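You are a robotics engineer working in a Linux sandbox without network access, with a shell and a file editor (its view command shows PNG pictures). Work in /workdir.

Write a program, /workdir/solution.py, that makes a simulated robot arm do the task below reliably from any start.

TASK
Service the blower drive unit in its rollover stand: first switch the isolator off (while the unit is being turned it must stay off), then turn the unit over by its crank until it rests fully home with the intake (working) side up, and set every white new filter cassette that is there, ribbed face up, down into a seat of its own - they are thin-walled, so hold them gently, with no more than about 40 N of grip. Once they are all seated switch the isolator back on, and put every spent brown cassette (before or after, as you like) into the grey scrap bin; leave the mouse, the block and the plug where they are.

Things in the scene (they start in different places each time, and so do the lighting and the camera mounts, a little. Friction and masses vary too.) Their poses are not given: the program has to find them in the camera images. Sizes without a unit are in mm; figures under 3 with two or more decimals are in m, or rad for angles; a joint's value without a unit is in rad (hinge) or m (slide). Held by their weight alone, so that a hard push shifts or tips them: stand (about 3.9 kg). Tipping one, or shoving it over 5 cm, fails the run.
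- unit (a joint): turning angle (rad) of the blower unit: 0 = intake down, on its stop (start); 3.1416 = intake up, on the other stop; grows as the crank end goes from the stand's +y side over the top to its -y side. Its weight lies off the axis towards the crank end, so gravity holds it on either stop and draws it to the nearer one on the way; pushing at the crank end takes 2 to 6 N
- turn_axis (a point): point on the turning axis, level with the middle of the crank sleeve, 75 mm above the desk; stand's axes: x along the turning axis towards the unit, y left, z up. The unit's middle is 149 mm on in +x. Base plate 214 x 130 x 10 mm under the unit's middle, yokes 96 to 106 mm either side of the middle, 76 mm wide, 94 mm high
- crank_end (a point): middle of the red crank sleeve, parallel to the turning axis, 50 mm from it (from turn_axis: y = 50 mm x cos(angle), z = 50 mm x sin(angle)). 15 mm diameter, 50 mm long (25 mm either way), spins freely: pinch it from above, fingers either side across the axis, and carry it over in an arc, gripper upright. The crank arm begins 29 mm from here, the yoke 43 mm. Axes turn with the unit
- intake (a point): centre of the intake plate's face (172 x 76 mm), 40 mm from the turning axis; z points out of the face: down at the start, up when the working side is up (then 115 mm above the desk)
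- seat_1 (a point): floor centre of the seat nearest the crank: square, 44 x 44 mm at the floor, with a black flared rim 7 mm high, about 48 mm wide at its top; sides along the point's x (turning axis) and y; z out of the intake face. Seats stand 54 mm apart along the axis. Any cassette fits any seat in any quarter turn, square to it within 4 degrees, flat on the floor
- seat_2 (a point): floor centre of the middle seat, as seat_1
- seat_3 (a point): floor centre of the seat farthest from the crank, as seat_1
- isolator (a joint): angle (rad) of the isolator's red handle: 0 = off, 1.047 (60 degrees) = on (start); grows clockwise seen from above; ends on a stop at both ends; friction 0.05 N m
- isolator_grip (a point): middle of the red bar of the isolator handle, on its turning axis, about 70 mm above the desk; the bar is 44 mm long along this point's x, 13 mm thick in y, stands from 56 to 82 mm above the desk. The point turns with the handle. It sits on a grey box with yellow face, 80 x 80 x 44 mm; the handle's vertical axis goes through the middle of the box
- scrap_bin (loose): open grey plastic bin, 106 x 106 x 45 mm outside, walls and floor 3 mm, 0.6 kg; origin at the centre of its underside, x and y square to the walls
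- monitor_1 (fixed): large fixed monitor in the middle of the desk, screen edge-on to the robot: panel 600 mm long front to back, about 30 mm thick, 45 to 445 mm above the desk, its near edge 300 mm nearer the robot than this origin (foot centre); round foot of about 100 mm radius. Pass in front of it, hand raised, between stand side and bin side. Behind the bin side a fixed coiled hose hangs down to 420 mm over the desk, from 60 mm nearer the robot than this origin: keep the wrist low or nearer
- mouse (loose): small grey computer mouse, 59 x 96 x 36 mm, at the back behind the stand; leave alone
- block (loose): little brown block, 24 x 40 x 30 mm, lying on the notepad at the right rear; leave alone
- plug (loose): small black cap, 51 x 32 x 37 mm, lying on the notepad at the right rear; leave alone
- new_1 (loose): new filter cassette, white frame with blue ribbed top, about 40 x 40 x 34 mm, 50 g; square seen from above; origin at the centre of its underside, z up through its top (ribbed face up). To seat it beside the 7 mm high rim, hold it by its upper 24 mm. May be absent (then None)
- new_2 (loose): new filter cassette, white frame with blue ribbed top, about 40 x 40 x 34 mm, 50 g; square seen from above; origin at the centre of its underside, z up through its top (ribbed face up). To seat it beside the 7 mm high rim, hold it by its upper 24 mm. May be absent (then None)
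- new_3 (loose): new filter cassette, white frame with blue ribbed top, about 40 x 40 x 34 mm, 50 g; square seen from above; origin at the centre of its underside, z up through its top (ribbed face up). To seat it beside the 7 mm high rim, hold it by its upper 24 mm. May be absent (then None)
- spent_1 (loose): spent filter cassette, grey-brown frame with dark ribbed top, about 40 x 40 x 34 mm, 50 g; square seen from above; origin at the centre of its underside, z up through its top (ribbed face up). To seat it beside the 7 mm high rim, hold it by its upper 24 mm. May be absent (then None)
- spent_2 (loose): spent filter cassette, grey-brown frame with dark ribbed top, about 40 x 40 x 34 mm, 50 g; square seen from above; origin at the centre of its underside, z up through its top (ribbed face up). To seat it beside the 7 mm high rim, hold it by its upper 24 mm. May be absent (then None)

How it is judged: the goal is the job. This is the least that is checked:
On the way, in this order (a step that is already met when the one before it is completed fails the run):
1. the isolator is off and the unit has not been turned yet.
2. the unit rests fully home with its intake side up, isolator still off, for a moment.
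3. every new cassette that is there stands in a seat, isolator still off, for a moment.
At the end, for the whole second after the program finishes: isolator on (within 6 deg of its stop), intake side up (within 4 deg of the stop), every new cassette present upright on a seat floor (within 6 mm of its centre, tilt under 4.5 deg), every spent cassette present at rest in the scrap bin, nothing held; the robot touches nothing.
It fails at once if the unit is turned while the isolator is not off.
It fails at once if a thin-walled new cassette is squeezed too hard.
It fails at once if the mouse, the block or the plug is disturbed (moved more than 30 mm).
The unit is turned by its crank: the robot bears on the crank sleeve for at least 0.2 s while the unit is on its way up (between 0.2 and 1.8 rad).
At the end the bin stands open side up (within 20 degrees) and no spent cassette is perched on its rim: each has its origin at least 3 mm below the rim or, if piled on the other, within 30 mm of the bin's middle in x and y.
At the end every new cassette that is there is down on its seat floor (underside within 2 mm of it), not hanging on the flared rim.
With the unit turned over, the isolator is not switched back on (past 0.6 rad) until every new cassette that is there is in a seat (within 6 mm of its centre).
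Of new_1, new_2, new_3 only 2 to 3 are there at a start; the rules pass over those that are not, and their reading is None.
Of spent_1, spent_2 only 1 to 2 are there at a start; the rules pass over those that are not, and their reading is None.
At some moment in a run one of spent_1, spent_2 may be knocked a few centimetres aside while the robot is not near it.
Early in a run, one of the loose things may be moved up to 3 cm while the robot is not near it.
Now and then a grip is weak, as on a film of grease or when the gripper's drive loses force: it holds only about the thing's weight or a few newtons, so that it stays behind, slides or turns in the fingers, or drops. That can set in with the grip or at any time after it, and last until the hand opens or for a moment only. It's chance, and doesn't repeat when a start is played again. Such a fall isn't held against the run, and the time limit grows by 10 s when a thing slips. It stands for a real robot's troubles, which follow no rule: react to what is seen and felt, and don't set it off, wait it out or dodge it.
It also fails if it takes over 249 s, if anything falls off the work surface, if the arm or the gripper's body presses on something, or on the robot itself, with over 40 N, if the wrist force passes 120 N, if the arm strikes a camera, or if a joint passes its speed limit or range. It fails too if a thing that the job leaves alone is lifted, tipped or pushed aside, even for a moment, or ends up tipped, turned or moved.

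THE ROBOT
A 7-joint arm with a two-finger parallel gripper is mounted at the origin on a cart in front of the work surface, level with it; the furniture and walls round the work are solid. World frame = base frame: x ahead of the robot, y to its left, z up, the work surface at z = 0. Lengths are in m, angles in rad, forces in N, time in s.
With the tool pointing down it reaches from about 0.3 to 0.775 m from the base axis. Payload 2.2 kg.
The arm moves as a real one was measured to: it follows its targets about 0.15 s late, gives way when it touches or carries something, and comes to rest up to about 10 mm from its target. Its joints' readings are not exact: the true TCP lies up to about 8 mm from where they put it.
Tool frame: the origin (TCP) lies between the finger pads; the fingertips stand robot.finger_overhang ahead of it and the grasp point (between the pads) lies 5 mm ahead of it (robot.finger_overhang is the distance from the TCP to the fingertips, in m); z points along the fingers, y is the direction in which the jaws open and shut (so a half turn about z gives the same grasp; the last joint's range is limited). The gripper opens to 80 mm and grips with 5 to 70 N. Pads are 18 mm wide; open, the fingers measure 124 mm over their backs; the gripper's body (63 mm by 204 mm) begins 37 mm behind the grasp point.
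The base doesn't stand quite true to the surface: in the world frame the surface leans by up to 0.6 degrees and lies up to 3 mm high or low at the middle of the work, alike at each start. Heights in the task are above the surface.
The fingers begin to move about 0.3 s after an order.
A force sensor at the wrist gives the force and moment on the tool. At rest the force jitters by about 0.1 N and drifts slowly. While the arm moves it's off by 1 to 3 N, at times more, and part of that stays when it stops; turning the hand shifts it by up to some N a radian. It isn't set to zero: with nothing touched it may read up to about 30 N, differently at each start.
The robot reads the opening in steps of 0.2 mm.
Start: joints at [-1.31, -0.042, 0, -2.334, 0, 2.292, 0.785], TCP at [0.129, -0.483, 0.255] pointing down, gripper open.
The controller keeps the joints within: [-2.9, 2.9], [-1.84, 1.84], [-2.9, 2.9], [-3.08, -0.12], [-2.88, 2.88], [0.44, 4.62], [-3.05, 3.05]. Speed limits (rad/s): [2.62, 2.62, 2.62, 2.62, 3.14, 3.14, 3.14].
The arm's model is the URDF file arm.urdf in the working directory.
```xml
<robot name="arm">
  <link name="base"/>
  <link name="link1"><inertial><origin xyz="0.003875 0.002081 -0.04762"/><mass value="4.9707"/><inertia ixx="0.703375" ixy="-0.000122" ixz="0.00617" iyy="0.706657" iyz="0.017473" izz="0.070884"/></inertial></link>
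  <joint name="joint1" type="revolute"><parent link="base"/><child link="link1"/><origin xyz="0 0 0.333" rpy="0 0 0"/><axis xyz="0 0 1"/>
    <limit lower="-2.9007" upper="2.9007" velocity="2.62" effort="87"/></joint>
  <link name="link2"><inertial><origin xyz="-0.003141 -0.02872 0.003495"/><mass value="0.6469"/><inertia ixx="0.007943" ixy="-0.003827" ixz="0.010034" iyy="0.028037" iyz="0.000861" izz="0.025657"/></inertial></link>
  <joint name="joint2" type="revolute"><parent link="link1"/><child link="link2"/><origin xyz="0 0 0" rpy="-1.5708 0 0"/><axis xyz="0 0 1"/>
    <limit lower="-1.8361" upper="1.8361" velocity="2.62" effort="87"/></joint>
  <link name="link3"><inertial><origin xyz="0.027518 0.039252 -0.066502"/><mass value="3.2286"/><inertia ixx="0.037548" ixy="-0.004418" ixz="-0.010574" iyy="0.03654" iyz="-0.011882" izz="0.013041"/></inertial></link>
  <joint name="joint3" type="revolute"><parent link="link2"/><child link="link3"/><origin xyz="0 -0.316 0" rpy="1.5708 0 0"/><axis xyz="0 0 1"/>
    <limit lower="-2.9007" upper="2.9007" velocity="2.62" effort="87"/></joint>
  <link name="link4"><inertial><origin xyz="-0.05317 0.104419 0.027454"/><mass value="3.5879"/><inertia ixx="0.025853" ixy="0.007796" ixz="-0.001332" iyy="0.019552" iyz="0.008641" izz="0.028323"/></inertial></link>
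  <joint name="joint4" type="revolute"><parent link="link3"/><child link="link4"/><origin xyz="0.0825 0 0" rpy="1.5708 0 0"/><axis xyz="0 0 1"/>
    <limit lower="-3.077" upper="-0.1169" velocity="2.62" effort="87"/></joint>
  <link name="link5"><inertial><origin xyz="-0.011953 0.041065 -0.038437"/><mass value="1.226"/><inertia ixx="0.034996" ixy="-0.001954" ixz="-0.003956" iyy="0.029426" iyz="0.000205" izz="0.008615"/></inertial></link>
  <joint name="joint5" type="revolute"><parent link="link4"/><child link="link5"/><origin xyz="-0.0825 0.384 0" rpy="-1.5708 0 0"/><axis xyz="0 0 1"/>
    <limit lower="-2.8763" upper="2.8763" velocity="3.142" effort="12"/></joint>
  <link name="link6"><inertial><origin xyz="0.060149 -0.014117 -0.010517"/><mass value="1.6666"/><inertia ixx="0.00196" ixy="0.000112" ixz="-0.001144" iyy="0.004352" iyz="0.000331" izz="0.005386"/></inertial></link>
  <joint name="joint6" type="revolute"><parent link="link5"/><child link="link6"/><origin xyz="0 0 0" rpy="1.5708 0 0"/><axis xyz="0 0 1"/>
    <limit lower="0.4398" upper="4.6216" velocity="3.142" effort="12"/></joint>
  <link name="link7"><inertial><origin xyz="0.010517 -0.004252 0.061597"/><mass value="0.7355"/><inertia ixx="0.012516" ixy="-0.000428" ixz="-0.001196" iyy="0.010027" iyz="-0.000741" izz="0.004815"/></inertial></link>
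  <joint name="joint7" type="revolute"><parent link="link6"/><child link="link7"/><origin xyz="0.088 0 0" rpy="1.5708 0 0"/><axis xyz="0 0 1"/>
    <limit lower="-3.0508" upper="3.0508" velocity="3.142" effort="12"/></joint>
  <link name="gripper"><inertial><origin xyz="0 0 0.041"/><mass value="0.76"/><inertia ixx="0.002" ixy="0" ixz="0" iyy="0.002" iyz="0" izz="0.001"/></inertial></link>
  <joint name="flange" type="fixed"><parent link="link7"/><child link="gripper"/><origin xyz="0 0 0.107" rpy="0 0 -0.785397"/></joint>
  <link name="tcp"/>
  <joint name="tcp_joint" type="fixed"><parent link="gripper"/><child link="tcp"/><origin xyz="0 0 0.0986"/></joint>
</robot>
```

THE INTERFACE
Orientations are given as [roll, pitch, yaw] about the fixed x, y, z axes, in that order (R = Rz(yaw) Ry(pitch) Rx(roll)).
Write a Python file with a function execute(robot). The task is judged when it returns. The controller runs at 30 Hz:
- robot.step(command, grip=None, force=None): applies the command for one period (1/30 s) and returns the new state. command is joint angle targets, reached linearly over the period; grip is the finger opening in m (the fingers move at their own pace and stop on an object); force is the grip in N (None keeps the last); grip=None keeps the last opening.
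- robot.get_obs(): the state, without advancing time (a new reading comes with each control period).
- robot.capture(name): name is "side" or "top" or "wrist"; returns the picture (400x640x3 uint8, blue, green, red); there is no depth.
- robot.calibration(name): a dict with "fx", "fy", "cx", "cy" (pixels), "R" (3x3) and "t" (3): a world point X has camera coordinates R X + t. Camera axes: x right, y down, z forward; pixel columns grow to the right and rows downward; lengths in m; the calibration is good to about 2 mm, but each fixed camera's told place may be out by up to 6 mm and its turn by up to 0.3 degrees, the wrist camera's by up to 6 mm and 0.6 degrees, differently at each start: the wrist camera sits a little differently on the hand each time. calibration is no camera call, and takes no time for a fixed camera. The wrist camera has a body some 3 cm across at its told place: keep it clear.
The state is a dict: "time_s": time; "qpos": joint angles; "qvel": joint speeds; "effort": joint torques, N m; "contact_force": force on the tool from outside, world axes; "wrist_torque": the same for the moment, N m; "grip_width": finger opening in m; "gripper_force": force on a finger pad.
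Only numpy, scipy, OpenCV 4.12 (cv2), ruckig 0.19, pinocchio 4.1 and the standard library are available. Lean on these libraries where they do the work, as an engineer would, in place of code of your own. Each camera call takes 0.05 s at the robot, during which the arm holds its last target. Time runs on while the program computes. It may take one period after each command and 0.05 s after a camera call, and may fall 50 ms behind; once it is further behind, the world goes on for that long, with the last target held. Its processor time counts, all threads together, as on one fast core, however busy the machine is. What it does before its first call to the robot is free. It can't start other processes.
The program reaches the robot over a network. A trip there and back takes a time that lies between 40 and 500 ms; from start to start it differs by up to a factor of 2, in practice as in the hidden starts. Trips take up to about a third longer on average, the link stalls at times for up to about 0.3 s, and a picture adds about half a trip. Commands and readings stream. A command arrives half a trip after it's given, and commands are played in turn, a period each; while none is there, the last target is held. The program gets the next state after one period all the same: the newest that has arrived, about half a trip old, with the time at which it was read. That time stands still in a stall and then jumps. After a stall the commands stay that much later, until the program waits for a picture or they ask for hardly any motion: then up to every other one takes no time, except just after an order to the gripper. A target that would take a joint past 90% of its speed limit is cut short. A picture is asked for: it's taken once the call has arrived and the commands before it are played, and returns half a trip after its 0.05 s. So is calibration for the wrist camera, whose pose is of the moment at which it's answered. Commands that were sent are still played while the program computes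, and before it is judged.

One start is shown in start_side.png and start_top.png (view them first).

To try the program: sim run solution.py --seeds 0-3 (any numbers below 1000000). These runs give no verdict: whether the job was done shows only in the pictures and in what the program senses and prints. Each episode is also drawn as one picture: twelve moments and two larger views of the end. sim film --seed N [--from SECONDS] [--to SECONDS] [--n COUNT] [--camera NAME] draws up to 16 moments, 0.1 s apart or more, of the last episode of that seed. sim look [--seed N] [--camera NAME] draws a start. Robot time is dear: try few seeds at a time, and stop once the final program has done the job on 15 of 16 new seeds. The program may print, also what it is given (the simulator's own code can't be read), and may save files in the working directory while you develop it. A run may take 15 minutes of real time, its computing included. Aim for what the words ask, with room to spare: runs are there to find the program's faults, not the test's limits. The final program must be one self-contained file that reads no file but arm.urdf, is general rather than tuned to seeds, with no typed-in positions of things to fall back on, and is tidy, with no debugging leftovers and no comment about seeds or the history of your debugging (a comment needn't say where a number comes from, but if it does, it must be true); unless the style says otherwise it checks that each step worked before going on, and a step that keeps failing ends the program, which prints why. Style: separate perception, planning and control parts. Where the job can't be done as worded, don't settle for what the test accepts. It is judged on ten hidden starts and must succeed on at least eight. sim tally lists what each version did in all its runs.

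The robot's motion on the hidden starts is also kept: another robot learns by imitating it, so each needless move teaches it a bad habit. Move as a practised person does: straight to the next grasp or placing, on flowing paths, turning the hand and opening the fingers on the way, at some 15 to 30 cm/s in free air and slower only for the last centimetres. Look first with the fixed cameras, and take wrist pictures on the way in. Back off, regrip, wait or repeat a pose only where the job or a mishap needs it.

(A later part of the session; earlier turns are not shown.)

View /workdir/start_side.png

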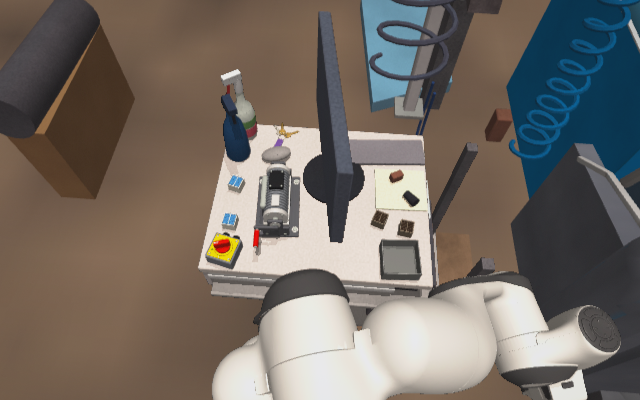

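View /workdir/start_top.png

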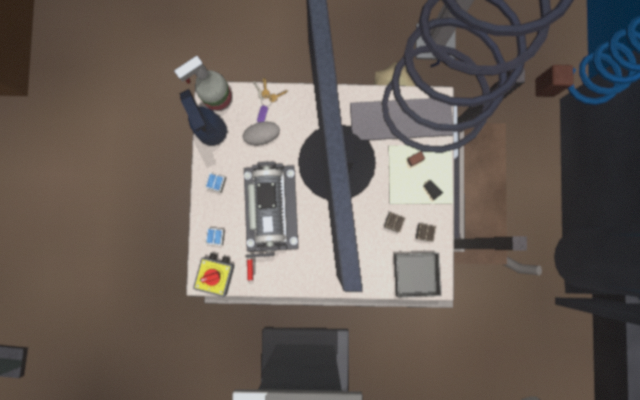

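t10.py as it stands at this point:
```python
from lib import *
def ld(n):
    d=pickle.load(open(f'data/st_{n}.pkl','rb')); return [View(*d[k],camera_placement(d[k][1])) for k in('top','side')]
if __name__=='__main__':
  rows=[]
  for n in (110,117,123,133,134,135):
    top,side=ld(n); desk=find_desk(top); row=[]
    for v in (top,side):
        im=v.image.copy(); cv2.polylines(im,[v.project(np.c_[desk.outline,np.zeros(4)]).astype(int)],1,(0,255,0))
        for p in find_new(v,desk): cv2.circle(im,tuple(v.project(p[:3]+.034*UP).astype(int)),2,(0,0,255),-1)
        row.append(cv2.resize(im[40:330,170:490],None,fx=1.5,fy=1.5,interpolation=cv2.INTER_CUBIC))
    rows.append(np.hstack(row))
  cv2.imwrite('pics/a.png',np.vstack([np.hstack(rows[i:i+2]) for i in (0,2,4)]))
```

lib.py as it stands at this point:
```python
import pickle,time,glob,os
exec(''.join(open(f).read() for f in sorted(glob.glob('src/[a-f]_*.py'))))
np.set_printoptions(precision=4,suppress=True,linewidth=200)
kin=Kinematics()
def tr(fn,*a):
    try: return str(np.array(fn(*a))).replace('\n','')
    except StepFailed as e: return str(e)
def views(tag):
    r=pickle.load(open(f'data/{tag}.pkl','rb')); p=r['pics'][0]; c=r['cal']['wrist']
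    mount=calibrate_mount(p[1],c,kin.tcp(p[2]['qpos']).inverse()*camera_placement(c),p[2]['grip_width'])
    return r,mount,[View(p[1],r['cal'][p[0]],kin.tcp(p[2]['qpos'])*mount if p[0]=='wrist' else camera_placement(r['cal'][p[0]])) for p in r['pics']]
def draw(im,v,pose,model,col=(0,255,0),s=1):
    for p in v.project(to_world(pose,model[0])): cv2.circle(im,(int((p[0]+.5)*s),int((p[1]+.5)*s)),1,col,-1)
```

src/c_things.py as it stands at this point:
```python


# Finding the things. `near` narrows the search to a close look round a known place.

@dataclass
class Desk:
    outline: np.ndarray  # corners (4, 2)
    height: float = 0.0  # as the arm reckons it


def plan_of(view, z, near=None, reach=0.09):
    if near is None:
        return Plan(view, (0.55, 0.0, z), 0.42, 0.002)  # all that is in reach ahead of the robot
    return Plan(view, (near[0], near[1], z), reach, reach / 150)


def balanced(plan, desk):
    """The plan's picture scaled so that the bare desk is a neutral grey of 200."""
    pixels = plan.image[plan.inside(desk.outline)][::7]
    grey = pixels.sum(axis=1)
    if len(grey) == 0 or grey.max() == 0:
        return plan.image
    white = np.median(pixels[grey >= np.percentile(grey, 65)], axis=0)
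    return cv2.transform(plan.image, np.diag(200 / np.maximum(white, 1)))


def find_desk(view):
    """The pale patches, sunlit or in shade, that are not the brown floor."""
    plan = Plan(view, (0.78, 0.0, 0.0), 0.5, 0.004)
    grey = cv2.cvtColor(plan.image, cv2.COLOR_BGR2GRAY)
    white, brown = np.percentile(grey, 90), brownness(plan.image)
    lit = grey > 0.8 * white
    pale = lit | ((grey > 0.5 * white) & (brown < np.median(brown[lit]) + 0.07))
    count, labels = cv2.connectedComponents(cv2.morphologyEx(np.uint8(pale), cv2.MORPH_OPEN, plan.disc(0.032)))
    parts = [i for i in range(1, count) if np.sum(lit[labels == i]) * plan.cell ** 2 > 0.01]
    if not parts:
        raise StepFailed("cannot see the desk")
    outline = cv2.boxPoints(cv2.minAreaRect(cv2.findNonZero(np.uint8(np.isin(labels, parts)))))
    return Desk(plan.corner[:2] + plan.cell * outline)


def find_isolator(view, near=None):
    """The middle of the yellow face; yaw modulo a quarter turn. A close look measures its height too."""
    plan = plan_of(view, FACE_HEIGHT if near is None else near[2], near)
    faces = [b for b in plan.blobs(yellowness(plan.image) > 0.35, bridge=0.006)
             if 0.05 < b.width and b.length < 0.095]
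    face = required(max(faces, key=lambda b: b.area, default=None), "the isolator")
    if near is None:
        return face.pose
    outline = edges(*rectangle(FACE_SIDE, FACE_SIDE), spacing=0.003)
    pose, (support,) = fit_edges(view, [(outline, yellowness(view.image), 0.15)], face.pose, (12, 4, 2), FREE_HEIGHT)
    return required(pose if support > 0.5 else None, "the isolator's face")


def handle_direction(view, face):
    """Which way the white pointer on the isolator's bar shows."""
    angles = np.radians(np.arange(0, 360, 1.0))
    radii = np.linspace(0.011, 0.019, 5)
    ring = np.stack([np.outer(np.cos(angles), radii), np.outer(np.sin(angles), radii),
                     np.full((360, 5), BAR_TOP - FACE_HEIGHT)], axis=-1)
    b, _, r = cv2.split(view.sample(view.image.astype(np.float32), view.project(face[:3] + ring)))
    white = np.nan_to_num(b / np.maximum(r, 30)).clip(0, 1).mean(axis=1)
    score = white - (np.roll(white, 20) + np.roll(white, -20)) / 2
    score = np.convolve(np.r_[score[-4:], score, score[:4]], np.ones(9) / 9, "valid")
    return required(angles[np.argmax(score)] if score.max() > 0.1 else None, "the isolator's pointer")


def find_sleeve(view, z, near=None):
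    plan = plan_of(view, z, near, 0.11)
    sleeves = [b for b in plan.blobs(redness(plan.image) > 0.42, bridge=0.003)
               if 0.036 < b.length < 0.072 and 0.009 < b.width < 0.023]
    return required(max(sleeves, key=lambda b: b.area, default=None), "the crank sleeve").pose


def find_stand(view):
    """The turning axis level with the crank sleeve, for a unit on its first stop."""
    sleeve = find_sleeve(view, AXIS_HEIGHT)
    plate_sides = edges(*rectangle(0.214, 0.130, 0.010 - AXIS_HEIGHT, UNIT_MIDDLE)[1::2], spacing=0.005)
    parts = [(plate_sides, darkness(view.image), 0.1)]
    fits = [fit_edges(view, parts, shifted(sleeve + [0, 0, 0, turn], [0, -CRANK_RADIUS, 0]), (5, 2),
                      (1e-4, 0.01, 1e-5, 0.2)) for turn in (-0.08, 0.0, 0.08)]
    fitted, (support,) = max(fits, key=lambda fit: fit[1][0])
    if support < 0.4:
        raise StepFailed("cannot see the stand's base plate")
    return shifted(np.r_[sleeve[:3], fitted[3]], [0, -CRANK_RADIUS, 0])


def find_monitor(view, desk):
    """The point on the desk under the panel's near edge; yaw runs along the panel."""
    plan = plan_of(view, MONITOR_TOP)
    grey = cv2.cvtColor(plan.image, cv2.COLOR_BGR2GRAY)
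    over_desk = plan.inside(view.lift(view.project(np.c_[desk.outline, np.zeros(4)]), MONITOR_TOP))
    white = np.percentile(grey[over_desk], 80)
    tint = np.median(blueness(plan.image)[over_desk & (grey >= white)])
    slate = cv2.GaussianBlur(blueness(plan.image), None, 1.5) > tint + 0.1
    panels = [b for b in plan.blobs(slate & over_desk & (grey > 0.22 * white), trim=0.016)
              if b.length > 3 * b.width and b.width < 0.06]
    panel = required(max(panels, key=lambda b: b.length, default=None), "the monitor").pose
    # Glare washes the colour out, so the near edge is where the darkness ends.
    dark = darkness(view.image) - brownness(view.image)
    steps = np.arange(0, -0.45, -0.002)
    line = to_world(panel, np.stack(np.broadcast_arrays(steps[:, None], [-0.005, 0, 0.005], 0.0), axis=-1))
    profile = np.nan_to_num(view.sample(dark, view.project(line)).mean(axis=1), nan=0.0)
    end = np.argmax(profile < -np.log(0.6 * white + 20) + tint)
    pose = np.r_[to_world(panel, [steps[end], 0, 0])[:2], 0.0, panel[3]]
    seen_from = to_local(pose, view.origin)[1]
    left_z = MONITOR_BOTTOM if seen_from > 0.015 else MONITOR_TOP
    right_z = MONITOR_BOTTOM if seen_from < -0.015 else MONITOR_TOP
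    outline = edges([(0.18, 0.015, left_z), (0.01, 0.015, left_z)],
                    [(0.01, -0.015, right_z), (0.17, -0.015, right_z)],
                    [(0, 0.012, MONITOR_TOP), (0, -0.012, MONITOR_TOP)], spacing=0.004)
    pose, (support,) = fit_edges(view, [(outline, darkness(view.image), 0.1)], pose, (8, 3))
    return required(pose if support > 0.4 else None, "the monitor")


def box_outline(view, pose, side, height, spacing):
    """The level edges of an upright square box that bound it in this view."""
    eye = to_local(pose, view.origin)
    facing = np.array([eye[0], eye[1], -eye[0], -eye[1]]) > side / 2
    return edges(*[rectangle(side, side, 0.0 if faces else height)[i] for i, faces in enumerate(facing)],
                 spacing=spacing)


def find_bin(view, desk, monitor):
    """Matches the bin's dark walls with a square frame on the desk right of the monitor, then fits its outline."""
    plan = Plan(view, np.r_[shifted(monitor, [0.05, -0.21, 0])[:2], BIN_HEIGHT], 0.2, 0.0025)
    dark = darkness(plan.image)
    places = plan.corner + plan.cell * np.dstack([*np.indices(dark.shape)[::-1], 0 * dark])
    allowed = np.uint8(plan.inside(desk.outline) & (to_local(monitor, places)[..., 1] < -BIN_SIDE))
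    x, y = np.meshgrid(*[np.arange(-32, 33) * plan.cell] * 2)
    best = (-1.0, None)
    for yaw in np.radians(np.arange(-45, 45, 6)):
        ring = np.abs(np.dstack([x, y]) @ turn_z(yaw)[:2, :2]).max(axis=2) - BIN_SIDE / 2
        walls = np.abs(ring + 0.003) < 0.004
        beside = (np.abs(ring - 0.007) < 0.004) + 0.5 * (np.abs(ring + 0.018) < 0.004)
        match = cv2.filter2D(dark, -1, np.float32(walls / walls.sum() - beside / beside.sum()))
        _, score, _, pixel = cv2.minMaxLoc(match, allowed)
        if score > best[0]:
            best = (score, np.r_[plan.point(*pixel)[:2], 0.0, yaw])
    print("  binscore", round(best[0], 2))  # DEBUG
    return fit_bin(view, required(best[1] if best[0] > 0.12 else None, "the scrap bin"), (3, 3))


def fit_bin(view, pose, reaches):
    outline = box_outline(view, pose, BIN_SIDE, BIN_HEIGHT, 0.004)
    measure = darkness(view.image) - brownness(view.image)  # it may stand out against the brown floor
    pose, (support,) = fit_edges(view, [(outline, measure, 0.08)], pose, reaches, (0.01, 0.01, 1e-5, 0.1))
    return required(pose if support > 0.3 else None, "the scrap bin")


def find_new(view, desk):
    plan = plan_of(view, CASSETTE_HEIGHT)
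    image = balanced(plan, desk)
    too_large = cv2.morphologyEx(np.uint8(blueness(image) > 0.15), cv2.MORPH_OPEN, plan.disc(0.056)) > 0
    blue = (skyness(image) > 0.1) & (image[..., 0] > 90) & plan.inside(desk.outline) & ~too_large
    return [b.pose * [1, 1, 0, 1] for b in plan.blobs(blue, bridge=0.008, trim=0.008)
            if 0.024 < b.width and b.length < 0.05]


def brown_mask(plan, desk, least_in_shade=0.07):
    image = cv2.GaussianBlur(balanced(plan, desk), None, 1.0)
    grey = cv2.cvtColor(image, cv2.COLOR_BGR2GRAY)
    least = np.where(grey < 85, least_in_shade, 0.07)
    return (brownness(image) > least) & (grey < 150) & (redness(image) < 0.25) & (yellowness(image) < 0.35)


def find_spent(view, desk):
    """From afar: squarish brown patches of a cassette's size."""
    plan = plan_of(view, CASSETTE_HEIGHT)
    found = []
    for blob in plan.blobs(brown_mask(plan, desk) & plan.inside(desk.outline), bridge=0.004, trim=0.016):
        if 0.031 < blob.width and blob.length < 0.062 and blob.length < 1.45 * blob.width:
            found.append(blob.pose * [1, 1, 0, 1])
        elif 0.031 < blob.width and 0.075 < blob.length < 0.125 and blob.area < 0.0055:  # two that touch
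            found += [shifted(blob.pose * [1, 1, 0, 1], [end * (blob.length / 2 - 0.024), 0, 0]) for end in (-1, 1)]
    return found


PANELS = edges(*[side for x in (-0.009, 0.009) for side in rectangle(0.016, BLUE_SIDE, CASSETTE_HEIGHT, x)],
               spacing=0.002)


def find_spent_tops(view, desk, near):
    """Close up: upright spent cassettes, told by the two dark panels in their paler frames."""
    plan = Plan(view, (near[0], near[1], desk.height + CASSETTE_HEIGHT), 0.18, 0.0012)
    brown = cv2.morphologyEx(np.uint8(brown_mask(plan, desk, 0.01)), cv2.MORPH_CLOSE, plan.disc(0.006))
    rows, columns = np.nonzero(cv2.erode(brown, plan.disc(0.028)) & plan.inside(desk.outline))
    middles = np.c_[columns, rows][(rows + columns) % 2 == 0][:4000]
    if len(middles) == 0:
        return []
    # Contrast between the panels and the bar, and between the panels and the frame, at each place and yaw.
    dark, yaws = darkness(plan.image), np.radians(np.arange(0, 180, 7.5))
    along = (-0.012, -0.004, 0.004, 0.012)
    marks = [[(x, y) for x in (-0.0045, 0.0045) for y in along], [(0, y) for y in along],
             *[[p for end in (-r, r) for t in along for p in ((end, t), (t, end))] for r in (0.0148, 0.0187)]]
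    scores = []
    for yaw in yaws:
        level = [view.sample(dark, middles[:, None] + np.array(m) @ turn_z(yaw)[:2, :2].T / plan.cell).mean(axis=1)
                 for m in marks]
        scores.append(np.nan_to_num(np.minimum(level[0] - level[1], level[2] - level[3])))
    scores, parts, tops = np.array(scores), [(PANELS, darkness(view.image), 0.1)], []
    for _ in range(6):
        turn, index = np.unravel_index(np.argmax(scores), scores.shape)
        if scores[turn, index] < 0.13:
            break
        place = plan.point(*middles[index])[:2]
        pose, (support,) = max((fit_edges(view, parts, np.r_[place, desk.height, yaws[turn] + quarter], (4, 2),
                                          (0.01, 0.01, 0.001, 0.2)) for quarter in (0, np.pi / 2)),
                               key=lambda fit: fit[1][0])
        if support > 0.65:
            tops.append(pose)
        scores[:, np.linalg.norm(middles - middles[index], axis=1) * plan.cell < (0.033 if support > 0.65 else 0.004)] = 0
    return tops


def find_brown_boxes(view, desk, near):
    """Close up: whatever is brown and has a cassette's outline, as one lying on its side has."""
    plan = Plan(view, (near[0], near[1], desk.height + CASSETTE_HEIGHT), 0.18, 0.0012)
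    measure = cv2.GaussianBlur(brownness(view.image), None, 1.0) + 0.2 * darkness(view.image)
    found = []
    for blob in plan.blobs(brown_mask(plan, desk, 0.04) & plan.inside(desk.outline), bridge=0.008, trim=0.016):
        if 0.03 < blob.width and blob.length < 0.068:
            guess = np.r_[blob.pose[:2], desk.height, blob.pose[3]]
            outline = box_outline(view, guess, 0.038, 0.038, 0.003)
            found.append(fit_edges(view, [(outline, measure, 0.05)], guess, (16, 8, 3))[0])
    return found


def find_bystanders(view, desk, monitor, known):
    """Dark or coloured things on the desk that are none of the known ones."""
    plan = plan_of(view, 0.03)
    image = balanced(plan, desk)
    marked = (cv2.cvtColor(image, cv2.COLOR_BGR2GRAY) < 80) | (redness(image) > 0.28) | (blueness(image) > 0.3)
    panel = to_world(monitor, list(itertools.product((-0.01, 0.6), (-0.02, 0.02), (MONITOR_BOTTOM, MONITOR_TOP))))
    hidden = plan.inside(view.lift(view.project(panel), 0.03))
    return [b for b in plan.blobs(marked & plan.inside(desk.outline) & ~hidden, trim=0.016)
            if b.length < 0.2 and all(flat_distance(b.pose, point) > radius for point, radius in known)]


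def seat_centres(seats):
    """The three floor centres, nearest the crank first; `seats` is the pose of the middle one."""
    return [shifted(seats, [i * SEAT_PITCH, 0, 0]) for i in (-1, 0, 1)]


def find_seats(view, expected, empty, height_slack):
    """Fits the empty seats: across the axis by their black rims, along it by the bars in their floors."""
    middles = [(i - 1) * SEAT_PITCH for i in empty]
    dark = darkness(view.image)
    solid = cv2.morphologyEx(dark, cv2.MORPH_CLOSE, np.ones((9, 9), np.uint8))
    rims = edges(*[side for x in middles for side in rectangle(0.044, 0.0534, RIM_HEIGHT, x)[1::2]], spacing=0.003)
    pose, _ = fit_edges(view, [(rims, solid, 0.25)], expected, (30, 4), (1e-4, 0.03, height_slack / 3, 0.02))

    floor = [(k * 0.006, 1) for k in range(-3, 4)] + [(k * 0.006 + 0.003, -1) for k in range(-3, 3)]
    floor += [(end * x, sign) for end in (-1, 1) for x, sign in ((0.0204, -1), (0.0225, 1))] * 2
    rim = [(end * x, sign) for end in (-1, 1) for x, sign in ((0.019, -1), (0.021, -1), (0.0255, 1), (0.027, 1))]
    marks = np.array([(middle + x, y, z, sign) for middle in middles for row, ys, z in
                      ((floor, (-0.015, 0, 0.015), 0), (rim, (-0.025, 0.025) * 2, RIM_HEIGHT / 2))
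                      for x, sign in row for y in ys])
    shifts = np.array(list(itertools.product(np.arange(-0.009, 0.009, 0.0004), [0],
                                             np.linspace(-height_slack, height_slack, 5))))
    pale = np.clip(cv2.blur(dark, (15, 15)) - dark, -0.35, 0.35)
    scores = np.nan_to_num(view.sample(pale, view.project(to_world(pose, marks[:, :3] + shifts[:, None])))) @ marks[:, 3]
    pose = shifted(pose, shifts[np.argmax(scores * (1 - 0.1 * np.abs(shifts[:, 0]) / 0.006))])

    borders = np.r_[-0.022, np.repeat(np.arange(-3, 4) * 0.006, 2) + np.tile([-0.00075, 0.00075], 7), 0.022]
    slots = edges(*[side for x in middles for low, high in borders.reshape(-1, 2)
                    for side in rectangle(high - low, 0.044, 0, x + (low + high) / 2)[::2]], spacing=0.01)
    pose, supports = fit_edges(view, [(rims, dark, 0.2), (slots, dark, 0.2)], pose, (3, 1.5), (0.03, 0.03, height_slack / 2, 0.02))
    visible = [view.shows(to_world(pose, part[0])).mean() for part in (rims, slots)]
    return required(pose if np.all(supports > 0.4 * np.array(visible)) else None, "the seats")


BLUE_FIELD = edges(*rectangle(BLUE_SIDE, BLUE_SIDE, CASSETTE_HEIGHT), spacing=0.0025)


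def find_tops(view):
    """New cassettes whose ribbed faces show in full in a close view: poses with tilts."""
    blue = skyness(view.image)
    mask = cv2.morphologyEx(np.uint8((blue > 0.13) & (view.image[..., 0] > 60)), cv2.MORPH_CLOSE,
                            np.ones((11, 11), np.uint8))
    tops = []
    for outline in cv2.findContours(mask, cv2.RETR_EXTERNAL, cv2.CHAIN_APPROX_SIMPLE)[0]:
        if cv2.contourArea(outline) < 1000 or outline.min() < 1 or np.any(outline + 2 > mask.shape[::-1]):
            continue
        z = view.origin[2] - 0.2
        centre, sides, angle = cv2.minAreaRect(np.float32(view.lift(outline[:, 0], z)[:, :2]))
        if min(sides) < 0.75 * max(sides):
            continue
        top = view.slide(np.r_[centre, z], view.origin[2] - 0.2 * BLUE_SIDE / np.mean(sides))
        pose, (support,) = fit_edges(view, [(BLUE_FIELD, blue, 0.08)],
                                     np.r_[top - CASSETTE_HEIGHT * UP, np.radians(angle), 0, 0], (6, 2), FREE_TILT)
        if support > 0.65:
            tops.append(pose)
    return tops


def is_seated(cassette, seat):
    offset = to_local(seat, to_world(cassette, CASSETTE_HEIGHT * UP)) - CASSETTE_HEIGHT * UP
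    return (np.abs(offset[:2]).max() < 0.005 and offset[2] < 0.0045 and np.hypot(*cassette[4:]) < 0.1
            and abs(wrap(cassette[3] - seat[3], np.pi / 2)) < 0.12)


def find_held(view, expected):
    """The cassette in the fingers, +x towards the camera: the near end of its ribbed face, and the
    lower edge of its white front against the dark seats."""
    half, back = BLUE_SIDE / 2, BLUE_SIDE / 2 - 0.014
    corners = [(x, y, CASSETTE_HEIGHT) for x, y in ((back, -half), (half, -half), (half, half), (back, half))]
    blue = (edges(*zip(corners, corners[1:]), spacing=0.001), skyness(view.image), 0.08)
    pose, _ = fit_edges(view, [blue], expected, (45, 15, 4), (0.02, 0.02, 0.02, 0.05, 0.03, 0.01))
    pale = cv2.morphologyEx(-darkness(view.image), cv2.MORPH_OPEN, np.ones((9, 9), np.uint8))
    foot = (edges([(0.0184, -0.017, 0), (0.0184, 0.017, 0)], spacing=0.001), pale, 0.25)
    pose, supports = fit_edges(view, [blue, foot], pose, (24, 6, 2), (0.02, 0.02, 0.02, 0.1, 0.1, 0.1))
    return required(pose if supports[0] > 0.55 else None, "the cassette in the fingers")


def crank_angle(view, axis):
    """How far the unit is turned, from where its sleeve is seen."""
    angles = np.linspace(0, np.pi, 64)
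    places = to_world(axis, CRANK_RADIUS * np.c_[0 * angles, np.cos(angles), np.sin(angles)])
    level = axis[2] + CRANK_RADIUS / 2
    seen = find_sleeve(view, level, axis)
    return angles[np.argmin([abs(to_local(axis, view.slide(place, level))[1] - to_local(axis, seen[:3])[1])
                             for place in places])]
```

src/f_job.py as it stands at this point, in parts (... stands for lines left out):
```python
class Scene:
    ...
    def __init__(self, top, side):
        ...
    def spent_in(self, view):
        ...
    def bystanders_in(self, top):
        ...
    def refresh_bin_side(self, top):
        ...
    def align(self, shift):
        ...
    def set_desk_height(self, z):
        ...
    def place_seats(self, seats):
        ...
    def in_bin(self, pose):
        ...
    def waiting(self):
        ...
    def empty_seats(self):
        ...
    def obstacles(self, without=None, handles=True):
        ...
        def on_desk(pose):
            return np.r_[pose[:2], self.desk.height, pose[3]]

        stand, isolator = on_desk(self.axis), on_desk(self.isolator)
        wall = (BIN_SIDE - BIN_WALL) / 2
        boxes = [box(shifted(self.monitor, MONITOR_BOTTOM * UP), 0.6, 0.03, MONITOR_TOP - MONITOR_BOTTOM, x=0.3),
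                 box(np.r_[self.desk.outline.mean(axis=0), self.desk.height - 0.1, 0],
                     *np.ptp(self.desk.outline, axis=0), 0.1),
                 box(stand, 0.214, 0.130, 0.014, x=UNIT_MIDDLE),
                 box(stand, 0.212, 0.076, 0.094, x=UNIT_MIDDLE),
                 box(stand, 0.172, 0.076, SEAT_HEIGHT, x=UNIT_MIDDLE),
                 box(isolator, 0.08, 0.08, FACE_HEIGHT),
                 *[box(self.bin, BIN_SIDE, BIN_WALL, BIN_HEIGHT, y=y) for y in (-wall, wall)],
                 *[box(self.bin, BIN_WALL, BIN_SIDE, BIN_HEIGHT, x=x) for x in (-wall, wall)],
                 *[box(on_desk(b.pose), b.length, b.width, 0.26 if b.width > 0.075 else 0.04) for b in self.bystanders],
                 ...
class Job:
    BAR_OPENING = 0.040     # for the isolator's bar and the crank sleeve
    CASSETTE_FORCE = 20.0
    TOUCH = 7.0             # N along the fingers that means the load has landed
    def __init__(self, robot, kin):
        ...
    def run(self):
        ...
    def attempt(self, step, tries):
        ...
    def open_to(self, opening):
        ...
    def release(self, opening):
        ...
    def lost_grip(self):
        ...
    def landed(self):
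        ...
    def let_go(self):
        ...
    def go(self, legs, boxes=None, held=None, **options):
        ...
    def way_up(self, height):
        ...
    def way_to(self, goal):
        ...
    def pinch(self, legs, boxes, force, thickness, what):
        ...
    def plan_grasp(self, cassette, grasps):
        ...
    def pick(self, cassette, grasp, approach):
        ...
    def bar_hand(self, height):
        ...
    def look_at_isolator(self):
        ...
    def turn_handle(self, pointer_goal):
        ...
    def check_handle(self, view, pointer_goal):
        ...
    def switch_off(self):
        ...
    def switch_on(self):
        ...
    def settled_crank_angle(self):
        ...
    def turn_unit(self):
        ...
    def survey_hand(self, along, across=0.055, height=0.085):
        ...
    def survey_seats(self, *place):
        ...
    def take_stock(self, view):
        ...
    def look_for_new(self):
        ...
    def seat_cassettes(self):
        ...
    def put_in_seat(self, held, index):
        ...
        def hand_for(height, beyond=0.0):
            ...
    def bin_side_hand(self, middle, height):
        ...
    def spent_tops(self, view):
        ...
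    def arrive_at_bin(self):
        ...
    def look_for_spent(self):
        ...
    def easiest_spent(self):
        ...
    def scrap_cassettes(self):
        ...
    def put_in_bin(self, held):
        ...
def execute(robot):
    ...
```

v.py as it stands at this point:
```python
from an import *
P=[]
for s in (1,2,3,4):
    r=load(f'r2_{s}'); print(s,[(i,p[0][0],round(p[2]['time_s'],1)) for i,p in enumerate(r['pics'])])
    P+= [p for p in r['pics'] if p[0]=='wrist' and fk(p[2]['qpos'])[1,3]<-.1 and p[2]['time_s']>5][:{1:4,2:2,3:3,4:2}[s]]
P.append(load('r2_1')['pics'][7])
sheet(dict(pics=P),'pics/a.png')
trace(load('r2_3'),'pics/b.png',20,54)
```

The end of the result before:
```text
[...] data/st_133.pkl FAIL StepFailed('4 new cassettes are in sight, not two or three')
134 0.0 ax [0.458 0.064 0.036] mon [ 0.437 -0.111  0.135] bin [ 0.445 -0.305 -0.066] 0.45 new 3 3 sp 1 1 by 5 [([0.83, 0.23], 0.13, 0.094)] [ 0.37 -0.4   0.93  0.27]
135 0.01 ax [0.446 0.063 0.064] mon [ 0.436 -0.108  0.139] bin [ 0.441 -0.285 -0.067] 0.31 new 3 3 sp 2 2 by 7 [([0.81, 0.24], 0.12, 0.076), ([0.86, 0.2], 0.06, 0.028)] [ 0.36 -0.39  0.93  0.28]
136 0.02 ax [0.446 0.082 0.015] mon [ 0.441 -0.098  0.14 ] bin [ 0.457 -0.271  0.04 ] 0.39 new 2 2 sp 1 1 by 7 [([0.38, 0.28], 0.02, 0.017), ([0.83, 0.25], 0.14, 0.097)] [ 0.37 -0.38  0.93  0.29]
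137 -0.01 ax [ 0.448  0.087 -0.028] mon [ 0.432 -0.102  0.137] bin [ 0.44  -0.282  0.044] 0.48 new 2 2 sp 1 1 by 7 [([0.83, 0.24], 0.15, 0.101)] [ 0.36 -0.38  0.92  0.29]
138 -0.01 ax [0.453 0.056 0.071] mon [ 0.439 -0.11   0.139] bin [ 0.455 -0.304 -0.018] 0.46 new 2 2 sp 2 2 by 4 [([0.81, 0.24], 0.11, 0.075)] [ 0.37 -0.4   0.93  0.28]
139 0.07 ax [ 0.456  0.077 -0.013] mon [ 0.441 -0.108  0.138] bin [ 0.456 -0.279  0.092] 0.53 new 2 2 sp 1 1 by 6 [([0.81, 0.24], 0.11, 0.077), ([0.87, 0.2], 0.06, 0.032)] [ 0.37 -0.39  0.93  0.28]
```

```bash
cd /workdir && cat > t11.py <<'E'
from t10 import *
import io,contextlib
top,side=ld(133); desk=find_desk(top); plan=plan_of(top,CASSETTE_HEIGHT); im=balanced(plan,desk)
for p in find_new(top,desk):
    c,r=((p[:2]-plan.corner[:2])/plan.cell).astype(int); print(p,im[r-5:r+5,c-5:c+5].mean((0,1)))
for f in sorted(glob.glob('data/st_*.pkl')):
    top,side=ld(f[8:11]); desk=find_desk(top); mon=find_monitor(top,desk); out=[]
    for v in (top,side):
        o=io.StringIO()
        with contextlib.redirect_stdout(o): res=tr(find_bin,v,desk,mon)
        out+=[o.getvalue().strip(),res]
        plan=plan_of(v,CASSETTE_HEIGHT); im=balanced(plan,desk); q=[]
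        for p in find_new(v,desk):
            c,r=((p[:2]-plan.corner[:2])/plan.cell).astype(int); q.append(int(im[r-6:r+6,c-6:c+6,1].mean()))
        out.append(q)
    print(f[8:11],*out)
E
python t11.py
```

```text
[0.8232 0.2336 0.     0.4636] [93.02 65.63 51.51]
[ 0.6758  0.2287  0.     -1.2925] [178.14 133.2   94.04]
[0.5394 0.2205 0.     1.4289] [179.41 135.15  96.35]
[ 0.605   0.217   0.     -1.5708] [192.1  144.67 101.24]
100 binscore 0.42 [ 0.4472 -0.28   -0.     -0.0199] [167, 167] binscore 0.65 [ 0.4482 -0.2706 -0.     -0.0228] [150, 146]
101 binscore 0.49 [ 0.4381 -0.3025 -0.      0.068 ] [152, 156] binscore 0.71 [ 0.4394 -0.3069 -0.      0.0665] [140, 142]
102 binscore 0.34 [ 0.4509 -0.295  -0.     -0.0195] [176, 171] binscore 0.38 [ 0.4449 -0.3066 -0.      0.0027] [162, 168]
103 binscore 0.48 [ 0.4529 -0.2882 -0.      0.0943] [165, 162] binscore 0.7 [ 0.4463 -0.2934 -0.      0.0928] [144, 143]
104 binscore 0.43 [ 0.4314 -0.2959 -0.     -0.0266] [155, 149, 153] binscore 0.55 [ 0.4316 -0.297  -0.     -0.0326] [143, 141, 147]
105 binscore 0.47 [ 0.4516 -0.2712 -0.      0.0289] [171, 173] binscore 0.77 [ 0.4455 -0.2882 -0.      0.0311] [146, 142]
106 binscore 0.38 [ 0.439  -0.2916 -0.      0.0914] [148, 148] binscore 0.41 [ 0.4422 -0.2903 -0.      0.0916] [145, 142]
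107 binscore 0.37 [ 0.4446 -0.2898 -0.      0.0944] [144, 145] binscore 0.66 [ 0.4453 -0.2827 -0.      0.0989] [148, 145]
108 binscore 0.41 [ 0.4437 -0.2998 -0.     -0.0921] [164, 166, 169] binscore 0.58 [ 0.4502 -0.2936 -0.     -0.0875] [142, 143, 145]
109 binscore 0.47 [ 0.4379 -0.2985 -0.     -0.0133] [158, 162, 173] binscore 0.71 [ 0.4387 -0.285  -0.     -0.0231] [143, 140, 140]
110 binscore 0.23 [ 0.4232 -0.2746 -0.     -0.0404] [145, 145, 145] binscore 0.31 [ 0.4409 -0.2816 -0.     -0.0108] [141, 142, 140]
111 binscore 0.46 [ 0.4505 -0.284  -0.      0.052 ] [148, 148, 147] binscore 0.44 [ 0.4594 -0.2845 -0.      0.0529] [144, 144, 141]
112 binscore 0.42 [ 0.4524 -0.2775 -0.      0.0182] [149, 154] binscore 0.54 [ 0.4515 -0.2908 -0.     -0.0032] [139, 141]
113 binscore 0.43 [ 0.4561 -0.2746 -0.      0.0491] [166, 166, 164] binscore 0.78 [ 0.454  -0.2779 -0.      0.0604] [142, 137, 139]
114 binscore 0.43 [ 0.4315 -0.3047 -0.      0.0892] [175, 178, 176] binscore 0.7 [ 0.4396 -0.2982 -0.      0.0874] [149, 154, 156]
115 binscore 0.42 [ 0.4457 -0.2892 -0.     -0.0586] [165, 169, 167] binscore 0.56 [ 0.4512 -0.292  -0.     -0.0552] [147, 147, 142]
116 binscore 0.44 [ 0.4483 -0.2721 -0.     -0.0108] [159, 156, 158] binscore 0.68 [ 0.4545 -0.2804 -0.     -0.0033] [142, 145, 143]
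117 binscore 0.33 [ 0.4372 -0.2688 -0.     -0.0319] [151, 149] binscore 0.33 [ 0.4389 -0.271  -0.     -0.0292] [144, 142]
118 binscore 0.51 [ 0.4359 -0.2757 -0.     -0.0172] [144, 141, 149] binscore 0.63 [ 0.4422 -0.2815 -0.     -0.0131] [141, 139, 137]
119 binscore 0.44 [ 0.447  -0.2972 -0.      0.0838] [178, 178] binscore 0.69 [ 0.4447 -0.2961 -0.      0.0859] [150, 149]
120 binscore 0.51 [ 0.452  -0.3102 -0.      0.0468] [165, 158, 173] binscore 0.59 [ 0.4492 -0.3022 -0.      0.0579] [142, 144, 145]
121 binscore 0.45 [ 0.4516 -0.2759  0.     -0.0286] [153, 157, 158] binscore 0.51 [ 0.4555 -0.2663 -0.     -0.0126] [144, 145, 141]
122 binscore 0.36 [ 0.4343 -0.2934 -0.      0.0125] [159, 162, 159] binscore 0.67 [ 0.4449 -0.3007 -0.      0.0124] [145, 144, 144]
123 binscore 0.22 cannot see the scrap bin [148, 147] binscore 0.3 [ 0.4508 -0.2975 -0.      0.0064] [147, 145]
124 binscore 0.4 [ 0.4584 -0.2739 -0.     -0.0699] [155, 155, 155] binscore 0.5 [ 0.4387 -0.2698 -0.     -0.0623] [139, 135, 138]
125 binscore 0.37 [ 0.444  -0.2756 -0.     -0.0168] [163, 161, 159] binscore 0.72 [ 0.4478 -0.2741 -0.     -0.0205] [142, 144, 141]
126 binscore 0.42 [ 0.4547 -0.2792 -0.     -0.0416] [155, 152, 153] binscore 0.55 [ 0.4565 -0.2778 -0.     -0.0416] [139, 139, 140]
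127 binscore 0.43 [ 0.447  -0.2804 -0.      0.0701] [151, 153] binscore 0.62 [ 0.4441 -0.2882 -0.      0.0751] [143, 141]
128 binscore 0.63 [ 0.4513 -0.2958 -0.      0.0314] [156, 154] binscore 0.69 [ 0.4475 -0.2949 -0.      0.0378] [139, 144]
129 binscore 0.49 [ 0.435  -0.2807 -0.      0.0463] [146, 146, 148] binscore 0.47 [ 0.4306 -0.2797 -0.      0.0232] [149, 150, 147]
130 binscore 0.45 [ 0.4499 -0.2952 -0.     -0.0539] [161, 157, 163] binscore 0.67 [ 0.4471 -0.304  -0.     -0.0607] [143, 147, 143]
131 binscore 0.42 [ 0.4449 -0.2728 -0.     -0.095 ] [149, 150] binscore 0.55 [ 0.4463 -0.2731 -0.     -0.1012] [152, 149]
132 binscore 0.43 [ 0.4481 -0.3057 -0.     -0.0153] [150, 145, 148] binscore 0.35 [ 0.4383 -0.2972 -0.     -0.0163] [143, 144, 142]
133 binscore 0.47 [ 0.4457 -0.2914 -0.     -0.0147] [65, 132, 134, 143] binscore 0.59 [ 0.436  -0.2999 -0.     -0.0039] [128, 129, 136]
134 binscore 0.45 [ 0.4454 -0.3054 -0.     -0.0657] [150, 151, 152] binscore 0.59 [ 0.4429 -0.2974 -0.     -0.086 ] [139, 143, 141]
135 binscore 0.31 [ 0.4412 -0.285  -0.     -0.0667] [155, 154, 159] binscore 0.36 [ 0.4202 -0.2714 -0.     -0.0606] [142, 139, 141]
136 binscore 0.39 [ 0.4574 -0.2709 -0.      0.0397] [157, 154] binscore 0.46 [ 0.4544 -0.2742 -0.      0.0329] [137, 142]
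137 binscore 0.48 [ 0.44   -0.2816 -0.      0.0436] [171, 166] binscore 0.53 [ 0.4466 -0.2879 -0.      0.0397] [149, 145]
138 binscore 0.46 [ 0.4545 -0.3036 -0.     -0.0183] [161, 162] binscore 0.6 [ 0.4476 -0.2965 -0.     -0.0179] [140, 142]
139 binscore 0.53 [ 0.456  -0.2787 -0.      0.0924] [151, 155] binscore 0.65 [ 0.4473 -0.2742 -0.      0.0873] [139, 139]
```

```bash
cd /workdir && python - <<'E'
def sub(f,a,b):
    s=open(f).read(); assert s.count(a)==1,(f,a,s.count(a)); open(f,'w').write(s.replace(a,b))
sub('src/c_things.py','plan.disc(0.056)','plan.disc(0.046)')
sub('src/c_things.py','''trim=0.016)
            if b.length < 0.2 and all(''','''trim=0.016)
            if 0.021 < b.width and b.length < 0.2 and all(''')
sub('src/f_job.py','0.26 if b.width > 0.075 else','0.26 if b.width > 0.062 else')
E
cat > t12.py <<'E'
from lib import *
import re
ims=[]
rng=np.random.default_rng(0)
for tag in ['r3_1','r3_3','r3_5','r4_5','r4_6','r4_7','r4_8','r5_9','r5_10','r5_12']:
    txt=open(f'out_{tag.split("_")[0]}.txt').read().split(f'seed {tag.split("_")[1]}:')[1]
    b=np.array(re.search(r'bin \[([^\]]*)\]',txt).group(1).split(),float)
    r,m,V=views(tag); i=max(k for k,p in enumerate(r['pics']) if p[0]=='top')+1; v=V[i]
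    out=[]
    for k in range(8):
        g=b+np.r_[rng.uniform(-.012,.012,2),0,rng.uniform(-.04,.04)]
        t=time.time()
        try: p=fit_bin_closely(v,g); out.append(round(1000*flat_distance(p,b),1))
        except StepFailed: out.append('X')
    print(tag,*out,round(time.time()-t,2))
    im=v.image.copy(); draw(im,v,p,edges(*rectangle(BIN_SIDE,BIN_SIDE,BIN_HEIGHT),spacing=.004)); ims.append(im)
ims+=[im*0]*2
cv2.imwrite('pics/a.png',np.vstack([np.hstack(ims[i:i+3]) for i in range(0,12,3)]))
E
python - <<'E'
f='src/c_things.py'
s=open(f).read(); i=s.index('    print("  binscore"'); j=s.index('def find_new(')
s=s[:i]+'''    print("  binscore", round(best[0], 2))  # DEBUG
    return fit_bin(view, [required(best[1] if best[0] > 0.12 else None, "the scrap bin")], (3, 3))


def fit_bin(view, guesses, reaches):
    measure = darkness(view.image) - brownness(view.image)  # it may stand out against the brown floor
    parts = [(box_outline(view, guesses[0], BIN_SIDE, BIN_HEIGHT, 0.004), measure, 0.08)]
    pose, (support,) = max((fit_edges(view, parts, guess, reaches, (0.01, 0.01, 1e-5, 0.1)) for guess in guesses),
                           key=lambda fit: fit[1][0])
    return required(pose if support > 0.3 else None, "the scrap bin")


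def fit_bin_closely(view, expected):
    return fit_bin(view, [shifted(expected, [x, y, 0]) for x in (0, -0.008, 0.008) for y in (0, -0.008, 0.008)], (10, 3))


'''+s[j:]
open(f,'w').write(s)
E
python t12.py
```

View /workdir/pics/a.png

```text
r3_1 0.3 1.2 0.0 0.0 3.8 1.2 0.1 0.7 0.05
r3_3 0.0 1.3 0.0 0.1 0.6 0.0 0.0 2.4 0.05
r3_5 5.2 5.2 0.1 3.1 3.9 3.1 5.0 5.1 0.04
r4_5 3.0 3.0 3.1 4.6 3.0 1.7 3.1 3.1 0.04
r4_6 0.1 2.0 2.0 7.6 0.0 0.0 0.0 0.0 0.05
r4_7 1.2 2.9 4.3 2.9 0.3 0.4 2.1 2.9 0.06
r4_8 3.0 3.1 3.0 3.0 3.4 3.1 5.8 3.0 0.04
r5_9 0.1 0.2 0.1 0.1 0.2 0.0 0.0 0.1 0.06
r5_10 3.4 3.3 0.1 3.2 3.2 2.8 3.2 3.4 0.06
r5_12 0.1 0.0 0.0 0.0 0.0 0.1 0.0 0.1 0.06
```

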